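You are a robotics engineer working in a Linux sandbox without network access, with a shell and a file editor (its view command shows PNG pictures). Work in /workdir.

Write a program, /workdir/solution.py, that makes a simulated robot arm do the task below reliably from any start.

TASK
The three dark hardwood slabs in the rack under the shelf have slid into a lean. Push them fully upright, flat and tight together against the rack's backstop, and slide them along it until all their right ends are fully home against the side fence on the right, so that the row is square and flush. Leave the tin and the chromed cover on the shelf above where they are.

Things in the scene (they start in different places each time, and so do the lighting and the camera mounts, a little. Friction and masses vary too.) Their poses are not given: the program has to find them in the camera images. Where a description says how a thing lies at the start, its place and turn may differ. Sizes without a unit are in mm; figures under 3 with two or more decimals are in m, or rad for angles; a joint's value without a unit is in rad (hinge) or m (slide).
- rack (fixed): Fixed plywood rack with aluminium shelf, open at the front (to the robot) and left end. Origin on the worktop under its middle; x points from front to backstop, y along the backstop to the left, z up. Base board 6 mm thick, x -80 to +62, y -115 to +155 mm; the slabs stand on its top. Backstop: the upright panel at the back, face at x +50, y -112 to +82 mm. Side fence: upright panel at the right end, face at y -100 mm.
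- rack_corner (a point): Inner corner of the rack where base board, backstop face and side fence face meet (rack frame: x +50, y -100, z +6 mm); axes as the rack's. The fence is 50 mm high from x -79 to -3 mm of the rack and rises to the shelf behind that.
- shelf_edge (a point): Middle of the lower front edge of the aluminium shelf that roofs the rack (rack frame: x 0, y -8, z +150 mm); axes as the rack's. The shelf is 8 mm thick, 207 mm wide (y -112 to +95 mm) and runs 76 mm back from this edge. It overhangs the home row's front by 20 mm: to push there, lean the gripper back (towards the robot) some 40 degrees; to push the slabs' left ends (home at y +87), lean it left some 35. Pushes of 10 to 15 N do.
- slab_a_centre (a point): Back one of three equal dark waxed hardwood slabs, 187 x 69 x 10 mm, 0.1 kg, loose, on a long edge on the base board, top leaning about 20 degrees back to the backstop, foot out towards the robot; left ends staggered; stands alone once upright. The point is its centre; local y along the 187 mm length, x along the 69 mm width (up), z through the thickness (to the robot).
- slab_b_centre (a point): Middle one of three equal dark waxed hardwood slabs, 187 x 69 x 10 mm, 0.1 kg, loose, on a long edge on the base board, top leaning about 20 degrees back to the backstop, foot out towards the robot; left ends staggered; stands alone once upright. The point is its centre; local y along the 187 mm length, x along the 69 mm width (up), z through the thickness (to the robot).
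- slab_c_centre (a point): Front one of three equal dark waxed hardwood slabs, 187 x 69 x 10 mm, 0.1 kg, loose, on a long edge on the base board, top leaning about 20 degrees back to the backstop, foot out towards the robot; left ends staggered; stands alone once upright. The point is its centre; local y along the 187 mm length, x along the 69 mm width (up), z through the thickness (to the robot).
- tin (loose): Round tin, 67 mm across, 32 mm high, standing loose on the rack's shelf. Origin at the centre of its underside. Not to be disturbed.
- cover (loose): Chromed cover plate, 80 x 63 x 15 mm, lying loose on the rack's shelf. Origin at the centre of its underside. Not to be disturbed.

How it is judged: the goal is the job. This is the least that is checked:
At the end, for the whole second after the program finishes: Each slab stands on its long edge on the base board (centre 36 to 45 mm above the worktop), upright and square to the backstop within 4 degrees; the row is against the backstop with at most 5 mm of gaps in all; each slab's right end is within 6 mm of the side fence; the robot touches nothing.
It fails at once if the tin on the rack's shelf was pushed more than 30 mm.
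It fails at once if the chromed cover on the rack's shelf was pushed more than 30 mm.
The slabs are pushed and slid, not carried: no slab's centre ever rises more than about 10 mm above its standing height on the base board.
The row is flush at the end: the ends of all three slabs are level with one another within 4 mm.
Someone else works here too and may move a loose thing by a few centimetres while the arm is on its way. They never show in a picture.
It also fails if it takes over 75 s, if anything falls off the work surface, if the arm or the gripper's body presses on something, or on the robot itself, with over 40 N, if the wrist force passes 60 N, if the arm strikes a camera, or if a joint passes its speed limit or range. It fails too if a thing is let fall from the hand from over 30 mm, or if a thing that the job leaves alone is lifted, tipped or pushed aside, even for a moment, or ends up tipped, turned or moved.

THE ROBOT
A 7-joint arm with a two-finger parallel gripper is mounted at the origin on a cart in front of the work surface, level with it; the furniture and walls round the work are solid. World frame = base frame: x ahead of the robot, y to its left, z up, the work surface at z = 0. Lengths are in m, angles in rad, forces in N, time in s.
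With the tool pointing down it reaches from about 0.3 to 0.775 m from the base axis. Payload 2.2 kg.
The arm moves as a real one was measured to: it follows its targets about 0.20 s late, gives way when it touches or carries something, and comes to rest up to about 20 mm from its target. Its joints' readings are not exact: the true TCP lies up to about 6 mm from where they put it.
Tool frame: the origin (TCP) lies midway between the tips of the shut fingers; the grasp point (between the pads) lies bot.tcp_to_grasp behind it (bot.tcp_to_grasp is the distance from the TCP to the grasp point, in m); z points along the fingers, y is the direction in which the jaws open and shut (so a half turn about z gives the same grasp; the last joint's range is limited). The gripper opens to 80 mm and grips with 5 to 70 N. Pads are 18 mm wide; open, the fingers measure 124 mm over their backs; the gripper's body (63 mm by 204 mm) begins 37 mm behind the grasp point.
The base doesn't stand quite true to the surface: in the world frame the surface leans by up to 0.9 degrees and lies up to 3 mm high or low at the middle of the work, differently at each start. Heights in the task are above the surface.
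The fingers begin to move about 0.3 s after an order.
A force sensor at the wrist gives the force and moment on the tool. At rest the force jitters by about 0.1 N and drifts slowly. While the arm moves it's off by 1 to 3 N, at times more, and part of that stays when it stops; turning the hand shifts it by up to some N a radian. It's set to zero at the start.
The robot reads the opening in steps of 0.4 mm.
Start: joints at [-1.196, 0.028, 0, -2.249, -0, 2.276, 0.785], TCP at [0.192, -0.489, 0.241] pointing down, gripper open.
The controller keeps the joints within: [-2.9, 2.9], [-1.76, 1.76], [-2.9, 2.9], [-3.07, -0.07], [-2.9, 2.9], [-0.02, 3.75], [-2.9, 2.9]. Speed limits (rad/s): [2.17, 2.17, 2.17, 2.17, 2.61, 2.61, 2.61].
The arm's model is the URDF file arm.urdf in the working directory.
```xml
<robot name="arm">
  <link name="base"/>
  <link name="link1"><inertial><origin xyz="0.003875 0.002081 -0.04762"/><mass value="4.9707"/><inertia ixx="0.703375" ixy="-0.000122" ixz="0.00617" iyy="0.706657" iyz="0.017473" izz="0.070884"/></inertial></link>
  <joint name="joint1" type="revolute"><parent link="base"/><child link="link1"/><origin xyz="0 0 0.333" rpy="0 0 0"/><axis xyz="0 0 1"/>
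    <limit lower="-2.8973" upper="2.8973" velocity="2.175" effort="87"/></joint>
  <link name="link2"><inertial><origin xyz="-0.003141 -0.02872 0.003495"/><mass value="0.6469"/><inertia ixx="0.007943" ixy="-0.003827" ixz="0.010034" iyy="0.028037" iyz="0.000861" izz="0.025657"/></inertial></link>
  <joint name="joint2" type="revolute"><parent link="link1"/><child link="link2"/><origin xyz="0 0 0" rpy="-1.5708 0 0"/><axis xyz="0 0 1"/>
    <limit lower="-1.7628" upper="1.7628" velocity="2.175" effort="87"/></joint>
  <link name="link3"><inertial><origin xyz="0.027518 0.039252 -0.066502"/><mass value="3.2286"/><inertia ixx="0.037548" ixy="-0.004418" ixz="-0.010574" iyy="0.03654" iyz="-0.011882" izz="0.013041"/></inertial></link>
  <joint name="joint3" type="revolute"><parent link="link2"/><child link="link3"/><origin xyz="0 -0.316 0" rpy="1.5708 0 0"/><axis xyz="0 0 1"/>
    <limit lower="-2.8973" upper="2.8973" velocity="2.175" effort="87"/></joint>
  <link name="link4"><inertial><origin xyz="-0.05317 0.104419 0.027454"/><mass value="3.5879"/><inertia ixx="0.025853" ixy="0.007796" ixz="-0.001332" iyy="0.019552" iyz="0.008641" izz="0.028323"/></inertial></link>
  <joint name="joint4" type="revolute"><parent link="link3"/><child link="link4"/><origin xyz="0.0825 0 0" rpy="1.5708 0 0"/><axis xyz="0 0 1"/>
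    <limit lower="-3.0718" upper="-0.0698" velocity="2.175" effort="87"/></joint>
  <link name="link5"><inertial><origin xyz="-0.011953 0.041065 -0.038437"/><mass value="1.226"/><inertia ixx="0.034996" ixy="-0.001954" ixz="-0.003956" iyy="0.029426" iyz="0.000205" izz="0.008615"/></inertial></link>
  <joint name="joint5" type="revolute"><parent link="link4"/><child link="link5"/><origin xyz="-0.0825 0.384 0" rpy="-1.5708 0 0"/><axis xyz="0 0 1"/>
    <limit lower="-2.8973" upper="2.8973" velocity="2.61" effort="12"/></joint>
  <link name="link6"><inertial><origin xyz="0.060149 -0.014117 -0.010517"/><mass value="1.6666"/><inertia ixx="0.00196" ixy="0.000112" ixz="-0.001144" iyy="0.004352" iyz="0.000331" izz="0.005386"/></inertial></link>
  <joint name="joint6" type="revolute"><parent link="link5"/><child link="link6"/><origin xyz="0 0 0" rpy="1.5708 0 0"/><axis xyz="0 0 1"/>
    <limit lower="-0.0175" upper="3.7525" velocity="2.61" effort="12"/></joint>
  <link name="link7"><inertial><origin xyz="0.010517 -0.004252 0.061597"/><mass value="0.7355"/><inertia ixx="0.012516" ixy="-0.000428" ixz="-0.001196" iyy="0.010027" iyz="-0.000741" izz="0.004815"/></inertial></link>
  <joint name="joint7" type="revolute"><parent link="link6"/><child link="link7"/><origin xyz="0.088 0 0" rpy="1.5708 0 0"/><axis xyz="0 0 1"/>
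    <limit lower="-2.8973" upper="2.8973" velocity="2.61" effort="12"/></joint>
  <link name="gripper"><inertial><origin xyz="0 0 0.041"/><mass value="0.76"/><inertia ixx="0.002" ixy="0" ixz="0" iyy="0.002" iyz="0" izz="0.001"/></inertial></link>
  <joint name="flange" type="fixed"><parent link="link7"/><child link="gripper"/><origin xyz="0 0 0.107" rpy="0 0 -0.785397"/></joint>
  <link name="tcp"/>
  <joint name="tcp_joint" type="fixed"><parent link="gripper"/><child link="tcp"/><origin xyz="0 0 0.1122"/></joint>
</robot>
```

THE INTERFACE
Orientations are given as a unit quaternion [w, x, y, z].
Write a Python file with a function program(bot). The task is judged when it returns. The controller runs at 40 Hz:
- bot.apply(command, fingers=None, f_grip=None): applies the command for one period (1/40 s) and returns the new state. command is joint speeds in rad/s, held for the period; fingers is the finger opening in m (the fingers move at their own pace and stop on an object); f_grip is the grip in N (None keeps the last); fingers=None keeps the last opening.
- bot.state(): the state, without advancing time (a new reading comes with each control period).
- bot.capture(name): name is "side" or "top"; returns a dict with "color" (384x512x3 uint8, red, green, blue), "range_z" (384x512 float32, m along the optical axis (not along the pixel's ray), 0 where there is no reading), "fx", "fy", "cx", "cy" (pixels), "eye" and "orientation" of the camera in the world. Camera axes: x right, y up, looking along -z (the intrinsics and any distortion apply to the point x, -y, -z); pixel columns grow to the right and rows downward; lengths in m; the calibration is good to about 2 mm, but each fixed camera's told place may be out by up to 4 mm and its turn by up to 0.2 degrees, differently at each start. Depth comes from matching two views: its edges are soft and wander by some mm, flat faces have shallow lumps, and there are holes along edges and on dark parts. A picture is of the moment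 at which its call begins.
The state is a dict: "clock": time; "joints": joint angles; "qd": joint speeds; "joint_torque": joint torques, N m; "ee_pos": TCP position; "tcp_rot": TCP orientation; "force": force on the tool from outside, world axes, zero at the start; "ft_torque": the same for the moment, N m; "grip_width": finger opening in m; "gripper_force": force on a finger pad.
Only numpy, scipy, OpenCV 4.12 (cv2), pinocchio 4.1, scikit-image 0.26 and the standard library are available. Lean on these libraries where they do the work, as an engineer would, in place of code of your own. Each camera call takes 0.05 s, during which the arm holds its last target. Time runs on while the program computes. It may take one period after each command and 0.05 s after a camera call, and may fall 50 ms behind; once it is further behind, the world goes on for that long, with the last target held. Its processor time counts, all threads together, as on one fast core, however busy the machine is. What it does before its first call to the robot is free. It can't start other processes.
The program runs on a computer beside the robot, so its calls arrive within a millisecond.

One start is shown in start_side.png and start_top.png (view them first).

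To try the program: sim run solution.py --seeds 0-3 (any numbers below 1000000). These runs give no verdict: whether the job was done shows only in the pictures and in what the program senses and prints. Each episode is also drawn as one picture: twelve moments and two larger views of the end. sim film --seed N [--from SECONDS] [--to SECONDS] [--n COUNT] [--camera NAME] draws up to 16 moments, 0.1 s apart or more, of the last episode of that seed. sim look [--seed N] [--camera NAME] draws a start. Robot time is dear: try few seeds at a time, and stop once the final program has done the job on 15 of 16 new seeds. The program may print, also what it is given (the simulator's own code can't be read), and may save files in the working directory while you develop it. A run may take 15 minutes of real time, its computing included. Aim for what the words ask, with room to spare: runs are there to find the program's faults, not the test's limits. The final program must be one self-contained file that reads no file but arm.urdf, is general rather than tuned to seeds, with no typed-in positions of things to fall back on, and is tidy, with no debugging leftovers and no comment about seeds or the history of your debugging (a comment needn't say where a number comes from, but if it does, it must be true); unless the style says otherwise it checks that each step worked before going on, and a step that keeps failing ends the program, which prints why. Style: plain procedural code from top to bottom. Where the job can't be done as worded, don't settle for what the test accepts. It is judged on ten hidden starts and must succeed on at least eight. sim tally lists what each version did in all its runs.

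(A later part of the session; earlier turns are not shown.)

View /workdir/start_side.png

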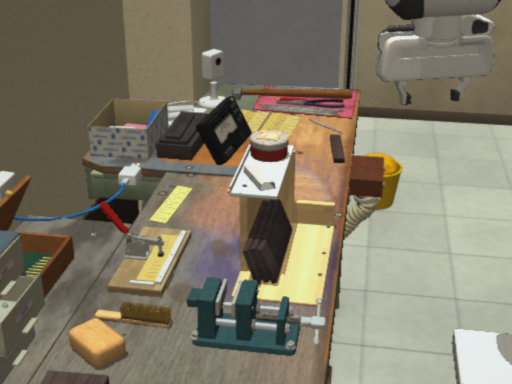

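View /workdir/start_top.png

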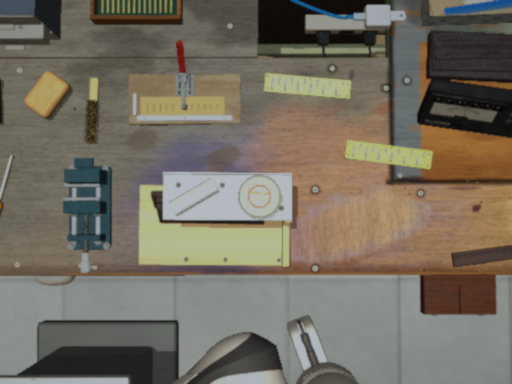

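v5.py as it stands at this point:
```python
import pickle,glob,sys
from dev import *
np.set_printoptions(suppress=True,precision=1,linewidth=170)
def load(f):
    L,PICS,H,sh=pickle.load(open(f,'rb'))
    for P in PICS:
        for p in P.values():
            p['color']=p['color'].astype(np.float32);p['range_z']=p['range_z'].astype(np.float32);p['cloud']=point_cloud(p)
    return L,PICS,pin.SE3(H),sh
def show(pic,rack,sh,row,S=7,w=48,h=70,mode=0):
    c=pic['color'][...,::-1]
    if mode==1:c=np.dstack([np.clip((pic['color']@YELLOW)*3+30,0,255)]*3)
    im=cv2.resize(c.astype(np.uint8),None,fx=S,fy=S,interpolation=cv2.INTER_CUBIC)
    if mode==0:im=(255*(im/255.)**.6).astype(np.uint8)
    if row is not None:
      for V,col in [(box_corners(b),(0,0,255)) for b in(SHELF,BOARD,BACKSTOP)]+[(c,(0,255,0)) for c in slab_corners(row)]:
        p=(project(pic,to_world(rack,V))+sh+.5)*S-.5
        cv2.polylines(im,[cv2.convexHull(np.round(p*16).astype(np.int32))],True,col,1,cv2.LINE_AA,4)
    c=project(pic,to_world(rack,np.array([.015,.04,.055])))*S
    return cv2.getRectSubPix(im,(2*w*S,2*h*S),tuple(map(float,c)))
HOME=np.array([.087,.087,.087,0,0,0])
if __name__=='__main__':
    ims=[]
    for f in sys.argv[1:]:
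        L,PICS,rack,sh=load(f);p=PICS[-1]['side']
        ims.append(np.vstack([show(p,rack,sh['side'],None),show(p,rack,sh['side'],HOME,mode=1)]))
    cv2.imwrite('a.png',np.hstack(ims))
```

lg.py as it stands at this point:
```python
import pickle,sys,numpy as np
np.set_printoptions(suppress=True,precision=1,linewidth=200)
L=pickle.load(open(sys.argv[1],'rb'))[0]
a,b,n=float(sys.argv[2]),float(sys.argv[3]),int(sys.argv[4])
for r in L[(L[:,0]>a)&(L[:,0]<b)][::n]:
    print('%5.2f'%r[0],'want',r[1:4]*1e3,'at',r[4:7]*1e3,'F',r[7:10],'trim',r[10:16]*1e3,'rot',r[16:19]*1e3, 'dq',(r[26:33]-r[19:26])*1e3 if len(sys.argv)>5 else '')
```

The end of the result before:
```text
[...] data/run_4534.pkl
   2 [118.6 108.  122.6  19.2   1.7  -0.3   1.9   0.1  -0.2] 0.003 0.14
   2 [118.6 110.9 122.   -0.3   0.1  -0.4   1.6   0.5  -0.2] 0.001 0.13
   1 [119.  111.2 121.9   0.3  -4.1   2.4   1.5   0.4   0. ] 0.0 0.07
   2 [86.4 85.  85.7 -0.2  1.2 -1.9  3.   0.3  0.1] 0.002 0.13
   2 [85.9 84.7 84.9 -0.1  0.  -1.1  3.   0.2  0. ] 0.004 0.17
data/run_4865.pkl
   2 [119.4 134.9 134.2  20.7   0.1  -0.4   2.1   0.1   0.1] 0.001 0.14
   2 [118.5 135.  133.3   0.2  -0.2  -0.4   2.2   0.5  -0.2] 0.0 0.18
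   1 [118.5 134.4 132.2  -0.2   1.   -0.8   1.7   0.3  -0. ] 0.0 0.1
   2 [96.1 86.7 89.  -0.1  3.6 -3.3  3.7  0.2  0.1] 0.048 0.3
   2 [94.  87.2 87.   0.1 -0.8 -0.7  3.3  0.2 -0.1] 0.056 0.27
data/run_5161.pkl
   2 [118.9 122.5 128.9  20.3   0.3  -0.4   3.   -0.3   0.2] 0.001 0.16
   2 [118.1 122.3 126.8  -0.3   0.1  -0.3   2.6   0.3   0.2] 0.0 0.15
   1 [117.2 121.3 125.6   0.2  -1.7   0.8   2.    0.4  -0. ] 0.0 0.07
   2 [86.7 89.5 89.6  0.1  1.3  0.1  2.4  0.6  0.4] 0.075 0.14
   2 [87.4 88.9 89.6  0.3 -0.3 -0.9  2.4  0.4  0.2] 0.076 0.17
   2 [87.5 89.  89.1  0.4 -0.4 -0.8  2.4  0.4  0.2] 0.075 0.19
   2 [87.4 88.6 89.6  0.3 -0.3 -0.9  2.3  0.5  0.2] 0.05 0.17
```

```bash
cd /workdir; mkdir -p old; mv data/run_* data/probe_* old/; sim run dev.py --seeds 4-5; sim run dev.py --seeds 0-1;  python v5.py data/run_486* data/run_51* data/run_46*; python lg.py data/run_486*.pkl 19 34 6 | cut -c1-85
```

View /workdir/a.png

```text
seed 4: ran (44.9 s, 1.02 s of it while the program computed)
  peaks (forces smoothed over 0.04 s; joint_speed as a share of its limit): {'wrist_N': 14.33, 'joint_speed': 0.64}
  printed:
      rack [ 516.2 -378.7    0.5] [-0.2  0.3 -9.8]
      see 3.8 [118.9 122.5 128.9  20.3   0.3  -0.4] 0.0
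      stop 9.5 [19.6 34.8 22.3] [42.2 35.4 24. ] [-13.4   1.8   4.1] 0.0
      see 12.0 [117.8 121.5 126.   -0.3   0.2  -0.3] 0.0
      see 16.1 [116.9 120.5 124.8  -0.1  -1.5   0.8] 0.0
      stance 149 [36. 37. 37.  5.] 12.3 813
      stop 22.7 [40.5 91.8 35.3] [37.3 75.8 36. ] [-1.4  9.3  4.8] -3.0
      stop 26.3 [26.5 91.8 33.4] [27.4 82.8 36. ] [-3.2  5.7  1.7] -2.9
      stop 30.1 [54.7 91.6 39.6] [49.8 76.4 36. ] [-0.2  5.8 -1.5] -0.5
      felt [83.8 83.8 83.6]
      see 36.2 [87.6 88.6 89.6  0.1 -0.1 -0.9] 0.053
      stop 40.8 [19.5 25.8 23.9] [39.4 25.  24. ] [-13.1   1.6   5.7] 0.0
      see 43.2 [87.4 89.  89.5  0.2 -0.3 -0.8] 0.051
    Done: the row is upright, tight and home.
seed 5: ran (45.46 s, 0.91 s of it while the program computed)
  peaks (forces smoothed over 0.04 s; joint_speed as a share of its limit): {'wrist_N': 14.68, 'joint_speed': 0.64}
  printed:
      rack [ 486.5 -344.5    0.5] [ 0.3  0.1 -5.8]
      see 3.8 [119.3 134.9 134.3  20.8   0.1  -0.4] 0.002
      stop 9.6 [18.1 39.7 22.7] [43.7 40.  24. ] [-13.5   1.5   4.6] 0.0
      see 12.1 [118.5 135.1 133.3   0.2  -0.2  -0.4] 0.002
      see 16.1 [118.5 134.4 132.3  -0.3  -0.1   0.1] 0.0
      stance 158 [44. 14. 37.  0.] 12.0 1279
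      stop 23.2 [39.3 93.4 43.3] [34.1 76.9 44. ] [-3.   9.7  3.9] -4.7
      stop 26.9 [24.9 93.7 43.6] [25.1 82.2 44. ] [-3.6  5.7  2.3] -3.6
      stop 30.7 [49.5 93.8 43.6] [47.1 79.8 44. ] [-1.1  5.9  2. ] -1.6
      felt [85.4 85.7 85.8]
      see 36.6 [87.2 87.1 88.   0.2  1.2 -2.2] 0.047
      stop 41.4 [17.8 24.8 23.6] [40.8 25.  24. ] [-13.2   2.2   6.8] 0.0
      see 43.9 [86.4 87.2 87.3  0.2 -0.6 -0.9] 0.05
    Done: the row is upright, tight and home.
seed 4 drawn, picture: /workdir/pics/film_14_4.png
seed 5 drawn, picture: /workdir/pics/film_14_5.png
2 run
seed 0: ran (45.82 s, 1.02 s of it while the program computed)
  peaks (forces smoothed over 0.04 s; joint_speed as a share of its limit): {'wrist_N': 15.24, 'joint_speed': 0.64}
  printed:
      rack [ 460.2 -375.6   -0.4] [  0.3   0.3 -11.2]
      see 3.8 [132.6 132.5 110.2  18.9   1.6  -0.6] 0.0
      stop 9.5 [17.1 24.8 22.9] [42. 25. 24.] [-12.9   1.9   4.5] 0.0
      see 12.0 [132.2 132.6 108.5   0.1  -0.4  -0.5] 0.001
      see 16.1 [131.9 132.3 108.3   0.7   0.1  -1.6] 0.0
      stance 156 [32. 37. 37.  0.] 12.9 1364
      stop 23.3 [38.  91.3 30.9] [34.1 73.8 32. ] [-1.3  9.9  4.7] -3.6
      stop 27.1 [24.  91.3 30.1] [23.8 78.7 32. ] [-3.2  6.6  1.8] -4.0
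      stop 30.9 [47.8 91.7 30. ] [45.4 77.8 32. ] [-2.1  6.1  2.1] -2.3
      felt [83.3 83.3 83.7]
      see 37.0 [87.4 87.6 88.1 -0.2  0.1 -1. ] 0.0
      stop 41.7 [16.9 25.3 23.8] [40.6 25.  24. ] [-13.5   2.2   6.3] 0.0
      see 44.2 [87.4 87.6 87.8  0.  -0.3 -1. ] 0.004
    Done: the row is upright, tight and home.
seed 1: ran (40.24 s, 0.74 s of it while the program computed)
  peaks (forces smoothed over 0.04 s; joint_speed as a share of its limit): {'wrist_N': 13.82, 'joint_speed': 0.64}
  printed:
      rack [ 441.5 -393.8    1.4] [  0.    0.6 -10.1]
      see 3.7 [129.4 120.  128.7  19.7   2.2  -0.8] 0.003
      stop 9.7 [19.8 35.2 22.3] [46.9 35.2 24. ] [-13.    1.8   4.6] 0.0
      see 12.3 [129.6 121.4 127.9   0.8   0.2  -0.8] 0.0
      see 16.3 [129.8 121.9 128.5   0.7  -3.5   2. ] 0.0
      stance 154 [24. 37. 37.  0.] 11.5 973
      stop 23.6 [40.6 89.  23. ] [35.6 71.8 24. ] [-2.   9.9  5.2] -4.9
      stop 27.5 [26.2 89.  21.9] [27.3 75.8 24. ] [-2.4  5.7  1.5] -3.2
      stop 31.4 [55.9 88.6 25.4] [50.5 72.4 24. ] [-0.2  5.7  0.9] 0.0
      felt [81.  81.  80.6]
      see 37.6 [86.9 85.  85.7  0.2  1.8 -2.9] 0.452
      see 38.2 [86.9 84.9 85.7  0.3  1.7 -2.9] 0.456
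      see 38.7 [86.9 85.  85.7  0.2  1.8 -2.8] 0.453
    Stopped: the slabs do not look like a standing row; one may have fallen over.
seed 0 drawn, picture: /workdir/pics/film_16_0.png
seed 1 drawn, picture: /workdir/pics/film_16_1.png
2 run
19.01 want [ 38.7 156.9  44. ] at [ 40.8 159.2  43.8] F [-0.4  0.   0.1] trim [  0.5 
19.16 want [ 38.7 153.9  44. ] at [ 40.3 157.1  43.6] F [-0.5  0.2  0.2] trim [ -0.  
19.31 want [ 38.7 150.9  44. ] at [ 39.4 152.8  43.4] F [ 0.3 -0.1 -0.2] trim [ -0.4 
19.46 want [ 38.7 147.9  44. ] at [ 39.7 148.5  44.1] F [ 0.3 -0.1 -0.2] trim [ -0.6 
19.61 want [ 38.7 144.9  44. ] at [ 38.8 145.5  44.1] F [ 0.1  0.5 -0.3] trim [ -0.8 
19.76 want [ 38.7 141.9  44. ] at [ 36.8 143.1  43.2] F [-0.   0.6 -0.3] trim [ -0.6 
19.91 want [ 38.7 138.9  44. ] at [ 35.5 141.1  41.6] F [ 0.6  0.5 -0.2] trim [  0.2 
20.06 want [ 38.7 135.9  44. ] at [ 35.  139.   41.4] F [-0.6  0.5 -0.9] trim [  1.3 
20.21 want [ 38.7 132.9  44. ] at [ 35.1 136.3  41.8] F [-0.1  0.5 -0.4] trim [  2.4 
20.36 want [ 38.7 129.9  44. ] at [ 35.9 133.2  42.6] F [-0.1  0.2 -0.2] trim [  3.4 
20.51 want [ 38.7 126.9  44. ] at [ 36.7 130.3  43.3] F [ 0.2  1.  -0.6] trim [  4.2 
20.66 want [ 38.7 123.9  44. ] at [ 37.5 127.4  43.7] F [-0.6  0.3 -0.1] trim [  4.7 
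20.81 want [ 38.7 120.9  44. ] at [ 38.  124.4  43.9] F [-1.1  0.9 -0.7] trim [  5.  
20.96 want [ 38.7 117.9  44. ] at [ 38.3 122.1  43.8] F [-0.4  0.8  0.4] trim [  5.1 
21.11 want [ 38.7 114.9  44. ] at [ 38.5 119.4  43.7] F [-0.2  1.4  0.2] trim [  5.3 
21.26 want [ 38.7 111.9  44. ] at [ 38.7 116.3  43.6] F [0.2 1.6 0.3] trim [  5.3  -3
21.41 want [ 38.7 108.9  44. ] at [ 38.9 113.1  43.7] F [0.  1.6 0.2] trim [  5.3  -3
21.56 want [ 38.7 105.9  44. ] at [ 39.1 110.1  43.9] F [-0.7  1.2 -0.2] trim [  5.2 
21.71 want [ 38.7 102.9  44. ] at [ 39.2 107.   44. ] F [-0.6  1.1 -0.7] trim [  5.1 
21.86 want [38.7 99.9 44. ] at [ 39.2 104.   44.1] F [ 0.3  1.1 -0.3] trim [  5.   -3
22.01 want [38.7 96.9 44. ] at [ 39.2 101.   44.1] F [-0.   0.6 -0.4] trim [  4.8  -3
22.16 want [38.7 93.9 44. ] at [39.2 98.  44.1] F [ 0.2  1.5 -0.7] trim [  4.7  -3.9 
22.31 want [38.7 90.9 44. ] at [39.1 94.4 44.1] F [ 0.   3.9 -0.6] trim [  4.6  -3.9 
22.46 want [38.7 87.9 44. ] at [39.3 94.  44. ] F [-1.1  4.4  0.3] trim [  4.5  -3.9 
22.61 want [38.1 84.9 44. ] at [39.3 93.9 44. ] F [-2.1  5.2  0.4] trim [  4.5  -3.9 
22.76 want [37. 82. 44.] at [39.3 93.8 43.9] F [-2.5  6.7  1.8] trim [  4.5  -3.9   5
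22.91 want [35.9 79.6 44. ] at [39.2 93.6 43.7] F [-2.   8.   3.1] trim [  4.5  -3.9 
23.06 want [35.2 77.5 44. ] at [39.2 93.5 43.5] F [-1.8  9.1  3.8] trim [  4.5  -3.9 
23.21 want [34.3 76.9 44. ] at [39.3 93.5 43.3] F [-2.6  9.9  4. ] trim [  4.5  -3.9 
23.36 want [34.3 78.6 44. ] at [39.6 93.5 43.3] F [-3.7  9.2  2.9] trim [  4.5  -3.9 
23.51 want [35.2 84.6 44. ] at [40.  93.7 43.5] F [-3.2  6.6 -0. ] trim [  4.5  -3.9 
23.66 want [36.4 93.2 44. ] at [40.6 94.2 43.7] F [-2.   3.4 -1.4] trim [  4.5  -3.9 
23.81 want [ 37.6 101.7  44. ] at [41.7 94.9 44.8] F [-0.3 -0.2 -1.2] trim [  4.5  -3
23.96 want [ 38.5 107.7  44. ] at [43.7 97.7 47.2] F [-1.1 -0.7  0.2] trim [  4.5  -3
24.11 want [ 38.7 109.4  44. ] at [ 45.7 103.   48.7] F [ 0.  -0.6  0. ] trim [  4.5 
24.26 want [ 38.7 109.4  44. ] at [ 46.7 106.2  49. ] F [-0.   0.2 -0.2] trim [  4.5 
24.41 want [ 38.2 109.4  44. ] at [ 46.7 106.4  49. ] F [-0.1 -0.  -0.2] trim [  3.3 
24.56 want [ 34.5 109.4  44. ] at [ 46.3 106.1  48.7] F [ 0.1 -0.1 -0.4] trim [ 0.9 -
24.71 want [ 30.2 109.4  44. ] at [ 43.1 106.3  46.6] F [ 0.2  0.4 -0.1] trim [-1.5 -
24.86 want [ 28.7 109.4  44. ] at [ 37.2 107.1  44. ] F [-0.1 -0.5 -0.4] trim [-3.7 -
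25.01 want [ 28.7 109.4  44. ] at [ 32.6 108.   43.3] F [-0.2  0.2  0. ] trim [-5.3 -
25.16 want [ 28.7 109.4  44. ] at [ 30.2 108.6  43.9] F [ 0.5 -0.6 -0.2] trim [-6.1  
25.31 want [ 28.7 109.4  44. ] at [ 29.  109.   44.6] F [-0.  -0.2 -0.3] trim [-6.4  
25.46 want [ 28.7 106.9  44. ] at [ 28.3 109.3  44.7] F [-0.2 -0.  -0.4] trim [-6.4  
25.61 want [ 28.7 103.9  44. ] at [ 26.4 107.9  44. ] F [-0.4  0.3  0.1] trim [-6.1  
25.76 want [ 28.7 100.9  44. ] at [ 24.1 106.   41.9] F [-0.3 -0.2  0.2] trim [-5.1  
25.91 want [28.7 97.9 44. ] at [ 22.6 103.2  41. ] F [-0.4  0.1 -0.3] trim [-3.4  0.6
26.06 want [28.7 94.9 44. ] at [ 22.  100.4  41.7] F [-0.8 -0.2  0.5] trim [-1.5  0.6
26.21 want [28.7 91.9 44. ] at [22.9 98.2 43. ] F [-0.8  0.3  0.3] trim [ 0.4  0.6  4
26.36 want [28.7 88.9 44. ] at [24.7 94.9 43.9] F [-0.4  1.1 -0.3] trim [  2.    0.6 
26.51 want [28.7 86.1 44. ] at [24.8 93.9 43.8] F [-2.3  4.   1.1] trim [  3.2   0.6 
26.66 want [27.7 83.8 44. ] at [24.9 93.8 43.8] F [-2.8  4.7  1.4] trim [  3.2   0.6 
26.81 want [26.2 82.2 44. ] at [24.8 93.7 43.6] F [-3.3  5.2  2.3] trim [  3.2   0.6 
26.96 want [25.2 82.5 44. ] at [25.  93.6 43.7] F [-4.3  6.   2.1] trim [  3.2   0.6 
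27.11 want [25.8 87.1 44. ] at [25.3 93.8 43.8] F [-4.3  4.2  0.9] trim [  3.2   0.6 
27.26 want [26.8 95.2 44. ] at [27.  95.1 44.2] F [-0.8 -0.4 -0.1] trim [  3.2   0.6 
27.41 want [ 28.  103.6  44. ] at [29.5 97.7 45.8] F [-0.2 -0.6 -0.3] trim [  3.2   0
27.56 want [ 28.7 108.9  44. ] at [ 32.1 103.8  46.8] F [-0.1 -0.1  0.5] trim [  3.2 
27.71 want [ 28.7 109.7  44. ] at [ 34.  109.7  47.2] F [-0.4 -0.1  0.1] trim [  3.2 
27.86 want [ 28.7 109.7  44. ] at [ 34.6 111.4  47.5] F [-0.2 -0.3 -0.3] trim [  3.2 
28.01 want [ 31.4 109.6  44. ] at [ 34.5 111.1  47.4] F [-0.3 -0.4  0.1] trim [ 1.7  
28.16 want [ 39.5 109.5  44. ] at [ 33.3 109.9  46.4] F [-0.6  0.4 -0.2] trim [ 0.1 -
28.31 want [ 47.  109.5  44. ] at [ 32.5 107.6  43.6] F [-0.3 -0.  -0.4] trim [ 0.4  
28.46 want [ 48.7 109.4  44. ] at [ 38.2 107.1  42.7] F [-0.  -0.3 -0.4] trim [2.5 0.
28.61 want [ 48.7 109.4  44. ] at [ 44.  108.   42.6] F [-0.5 -0.3  0.1] trim [4.6 1.
28.76 want [ 48.7 109.4  44. ] at [ 47.  108.8  42.4] F [-0.9 -0.1 -0.1] trim [5.6 1.
28.91 want [ 48.7 109.4  44. ] at [ 48.7 109.1  42.7] F [-0.5 -0.3 -0.4] trim [5.8 1.
29.06 want [ 48.7 106.4  44. ] at [ 50.4 109.2  43.8] F [ 0.5 -0.2  0.2] trim [5.6 1.
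29.21 want [ 48.7 103.4  44. ] at [ 50.2 108.8  43.8] F [0.7 0.4 0.5] trim [5.1 1.8 4
29.36 want [ 48.7 100.4  44. ] at [ 49.6 107.2  43.7] F [-0.6 -0.2  0.4] trim [ 4.8  
29.51 want [48.7 97.4 44. ] at [ 49.2 104.8  43.6] F [0.4 0.9 0.3] trim [ 4.5  1.8  4
29.66 want [48.7 94.4 44. ] at [ 48.9 101.9  43.6] F [-0.1  0.3  0. ] trim [ 4.4  1.8
29.81 want [48.7 91.4 44. ] at [49.1 99.5 43.5] F [-0.5  0.7  0.1] trim [  4.4   1.8 
29.96 want [48.7 88.4 44. ] at [49.1 95.  43.8] F [1.4 1.3 0.1] trim [  4.3   1.8   4
30.11 want [48.7 85.5 44. ] at [49.2 94.2 43.9] F [-0.5  3.9  0.6] trim [  4.2   1.8 
30.26 want [48.6 82.8 44. ] at [49.3 94.1 43.8] F [-1.2  3.9  1. ] trim [  4.2   1.8 
30.41 want [48.1 80.5 44. ] at [49.4 94.  43.8] F [-1.9  5.   1. ] trim [  4.2   1.8 
30.56 want [47.5 79.8 44. ] at [49.5 93.8 43.7] F [-1.7  6.2  1.9] trim [  4.2   1.8 
30.71 want [47.1 80.1 44. ] at [49.4 93.8 43.6] F [-0.8  5.7  2.1] trim [  4.2   1.8 
30.86 want [47.4 84.5 44. ] at [49.6 94.1 43.5] F [-1.1  3.8  1.4] trim [  4.2   1.8 
31.01 want [47.8 92.6 44. ] at [50.9 94.7 44.2] F [0.  0.7 0.4] trim [  4.2   1.8   4
31.16 want [ 48.3 101.4  44. ] at [52.8 96.2 46. ] F [ 0.2 -0.1  0.9] trim [  4.2   1
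31.31 want [ 48.6 108.   44. ] at [ 55.2 101.9  47.2] F [ 1.1 -0.3  0.6] trim [  4.2 
31.46 want [ 48.7 109.8  44. ] at [ 57.2 108.9  47.7] F [ 0.5 -0.2  0.1] trim [  4.2 
31.61 want [ 48.7 109.8  44. ] at [ 58.1 112.   48. ] F [0.3 0.  0.4] trim [  4.2   1
31.76 want [ 48.4 110.7  45.7] at [ 58.1 111.9  47.9] F [ 0.1 -0.4  0.4] trim [  3.7 
31.91 want [ 46.2 117.3  58. ] at [ 57.3 111.4  48. ] F [ 0.5 -0.3  0.4] trim [  2.9 
32.06 want [ 42.9 127.4  76.9] at [ 55.2 116.6  52.5] F [-0.1 -0.3 -0.5] trim [  2.2 
32.21 want [ 39.9 136.3  93.4] at [ 53.9 126.6  67.5] F [ 1.4  1.  -0.6] trim [ 1.3  
32.36 want [ 38.7 139.8 100. ] at [ 51.3 136.1  87.5] F [1.  1.  0.5] trim [ 0.4  1.3
32.51 want [ 35.2 149.3 107.5] at [ 47.3 141.9 101.4] F [ 0.6 -0.1  0.9] trim [-0.6  
32.66 want [ 27.3 170.5 124.4] at [ 41.7 147.1 108. ] F [-0.2 -1.1  0.3] trim [-1.2  
32.81 want [ 20.9 187.5 138. ] at [ 35.1 163.7 118.2] F [ 1.4  0.1 -0.3] trim [-1.7  
32.96 want [ 20. 190. 140.] at [ 28.9 186.1 133.2] F [0.4 1.8 0.3] trim [-2.   1.3  5
33.11 want [ 20. 190. 140.] at [ 23.4 194.7 142.8] F [0.5 0.3 0.1] trim [-2.   1.3  5
33.26 want [ 20. 190. 140.] at [ 14.7 190.9 147.4] F [0.7 1.9 0.9] trim [-2.   1.3  5
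33.41 want [ 20. 190. 140.] at [ -1.9 183.8 153.7] F [-0.5 -0.9  0.5] trim [-2.   1.3
33.56 want [ 20. 190. 140.] at [-26.7 174.7 164.3] F [ 0.1 -0.2  1. ] trim [-2.   1.3
33.71 want [ 20. 190. 140.] at [-57.3 167.6 177. ] F [ 2.  -0.6  0.6] trim [-2.   1.3
33.86 want [ 20. 190. 140.] at [-89.4 164.6 188.2] F [-1.  -1.   0.9] trim [-2.   1.3
```

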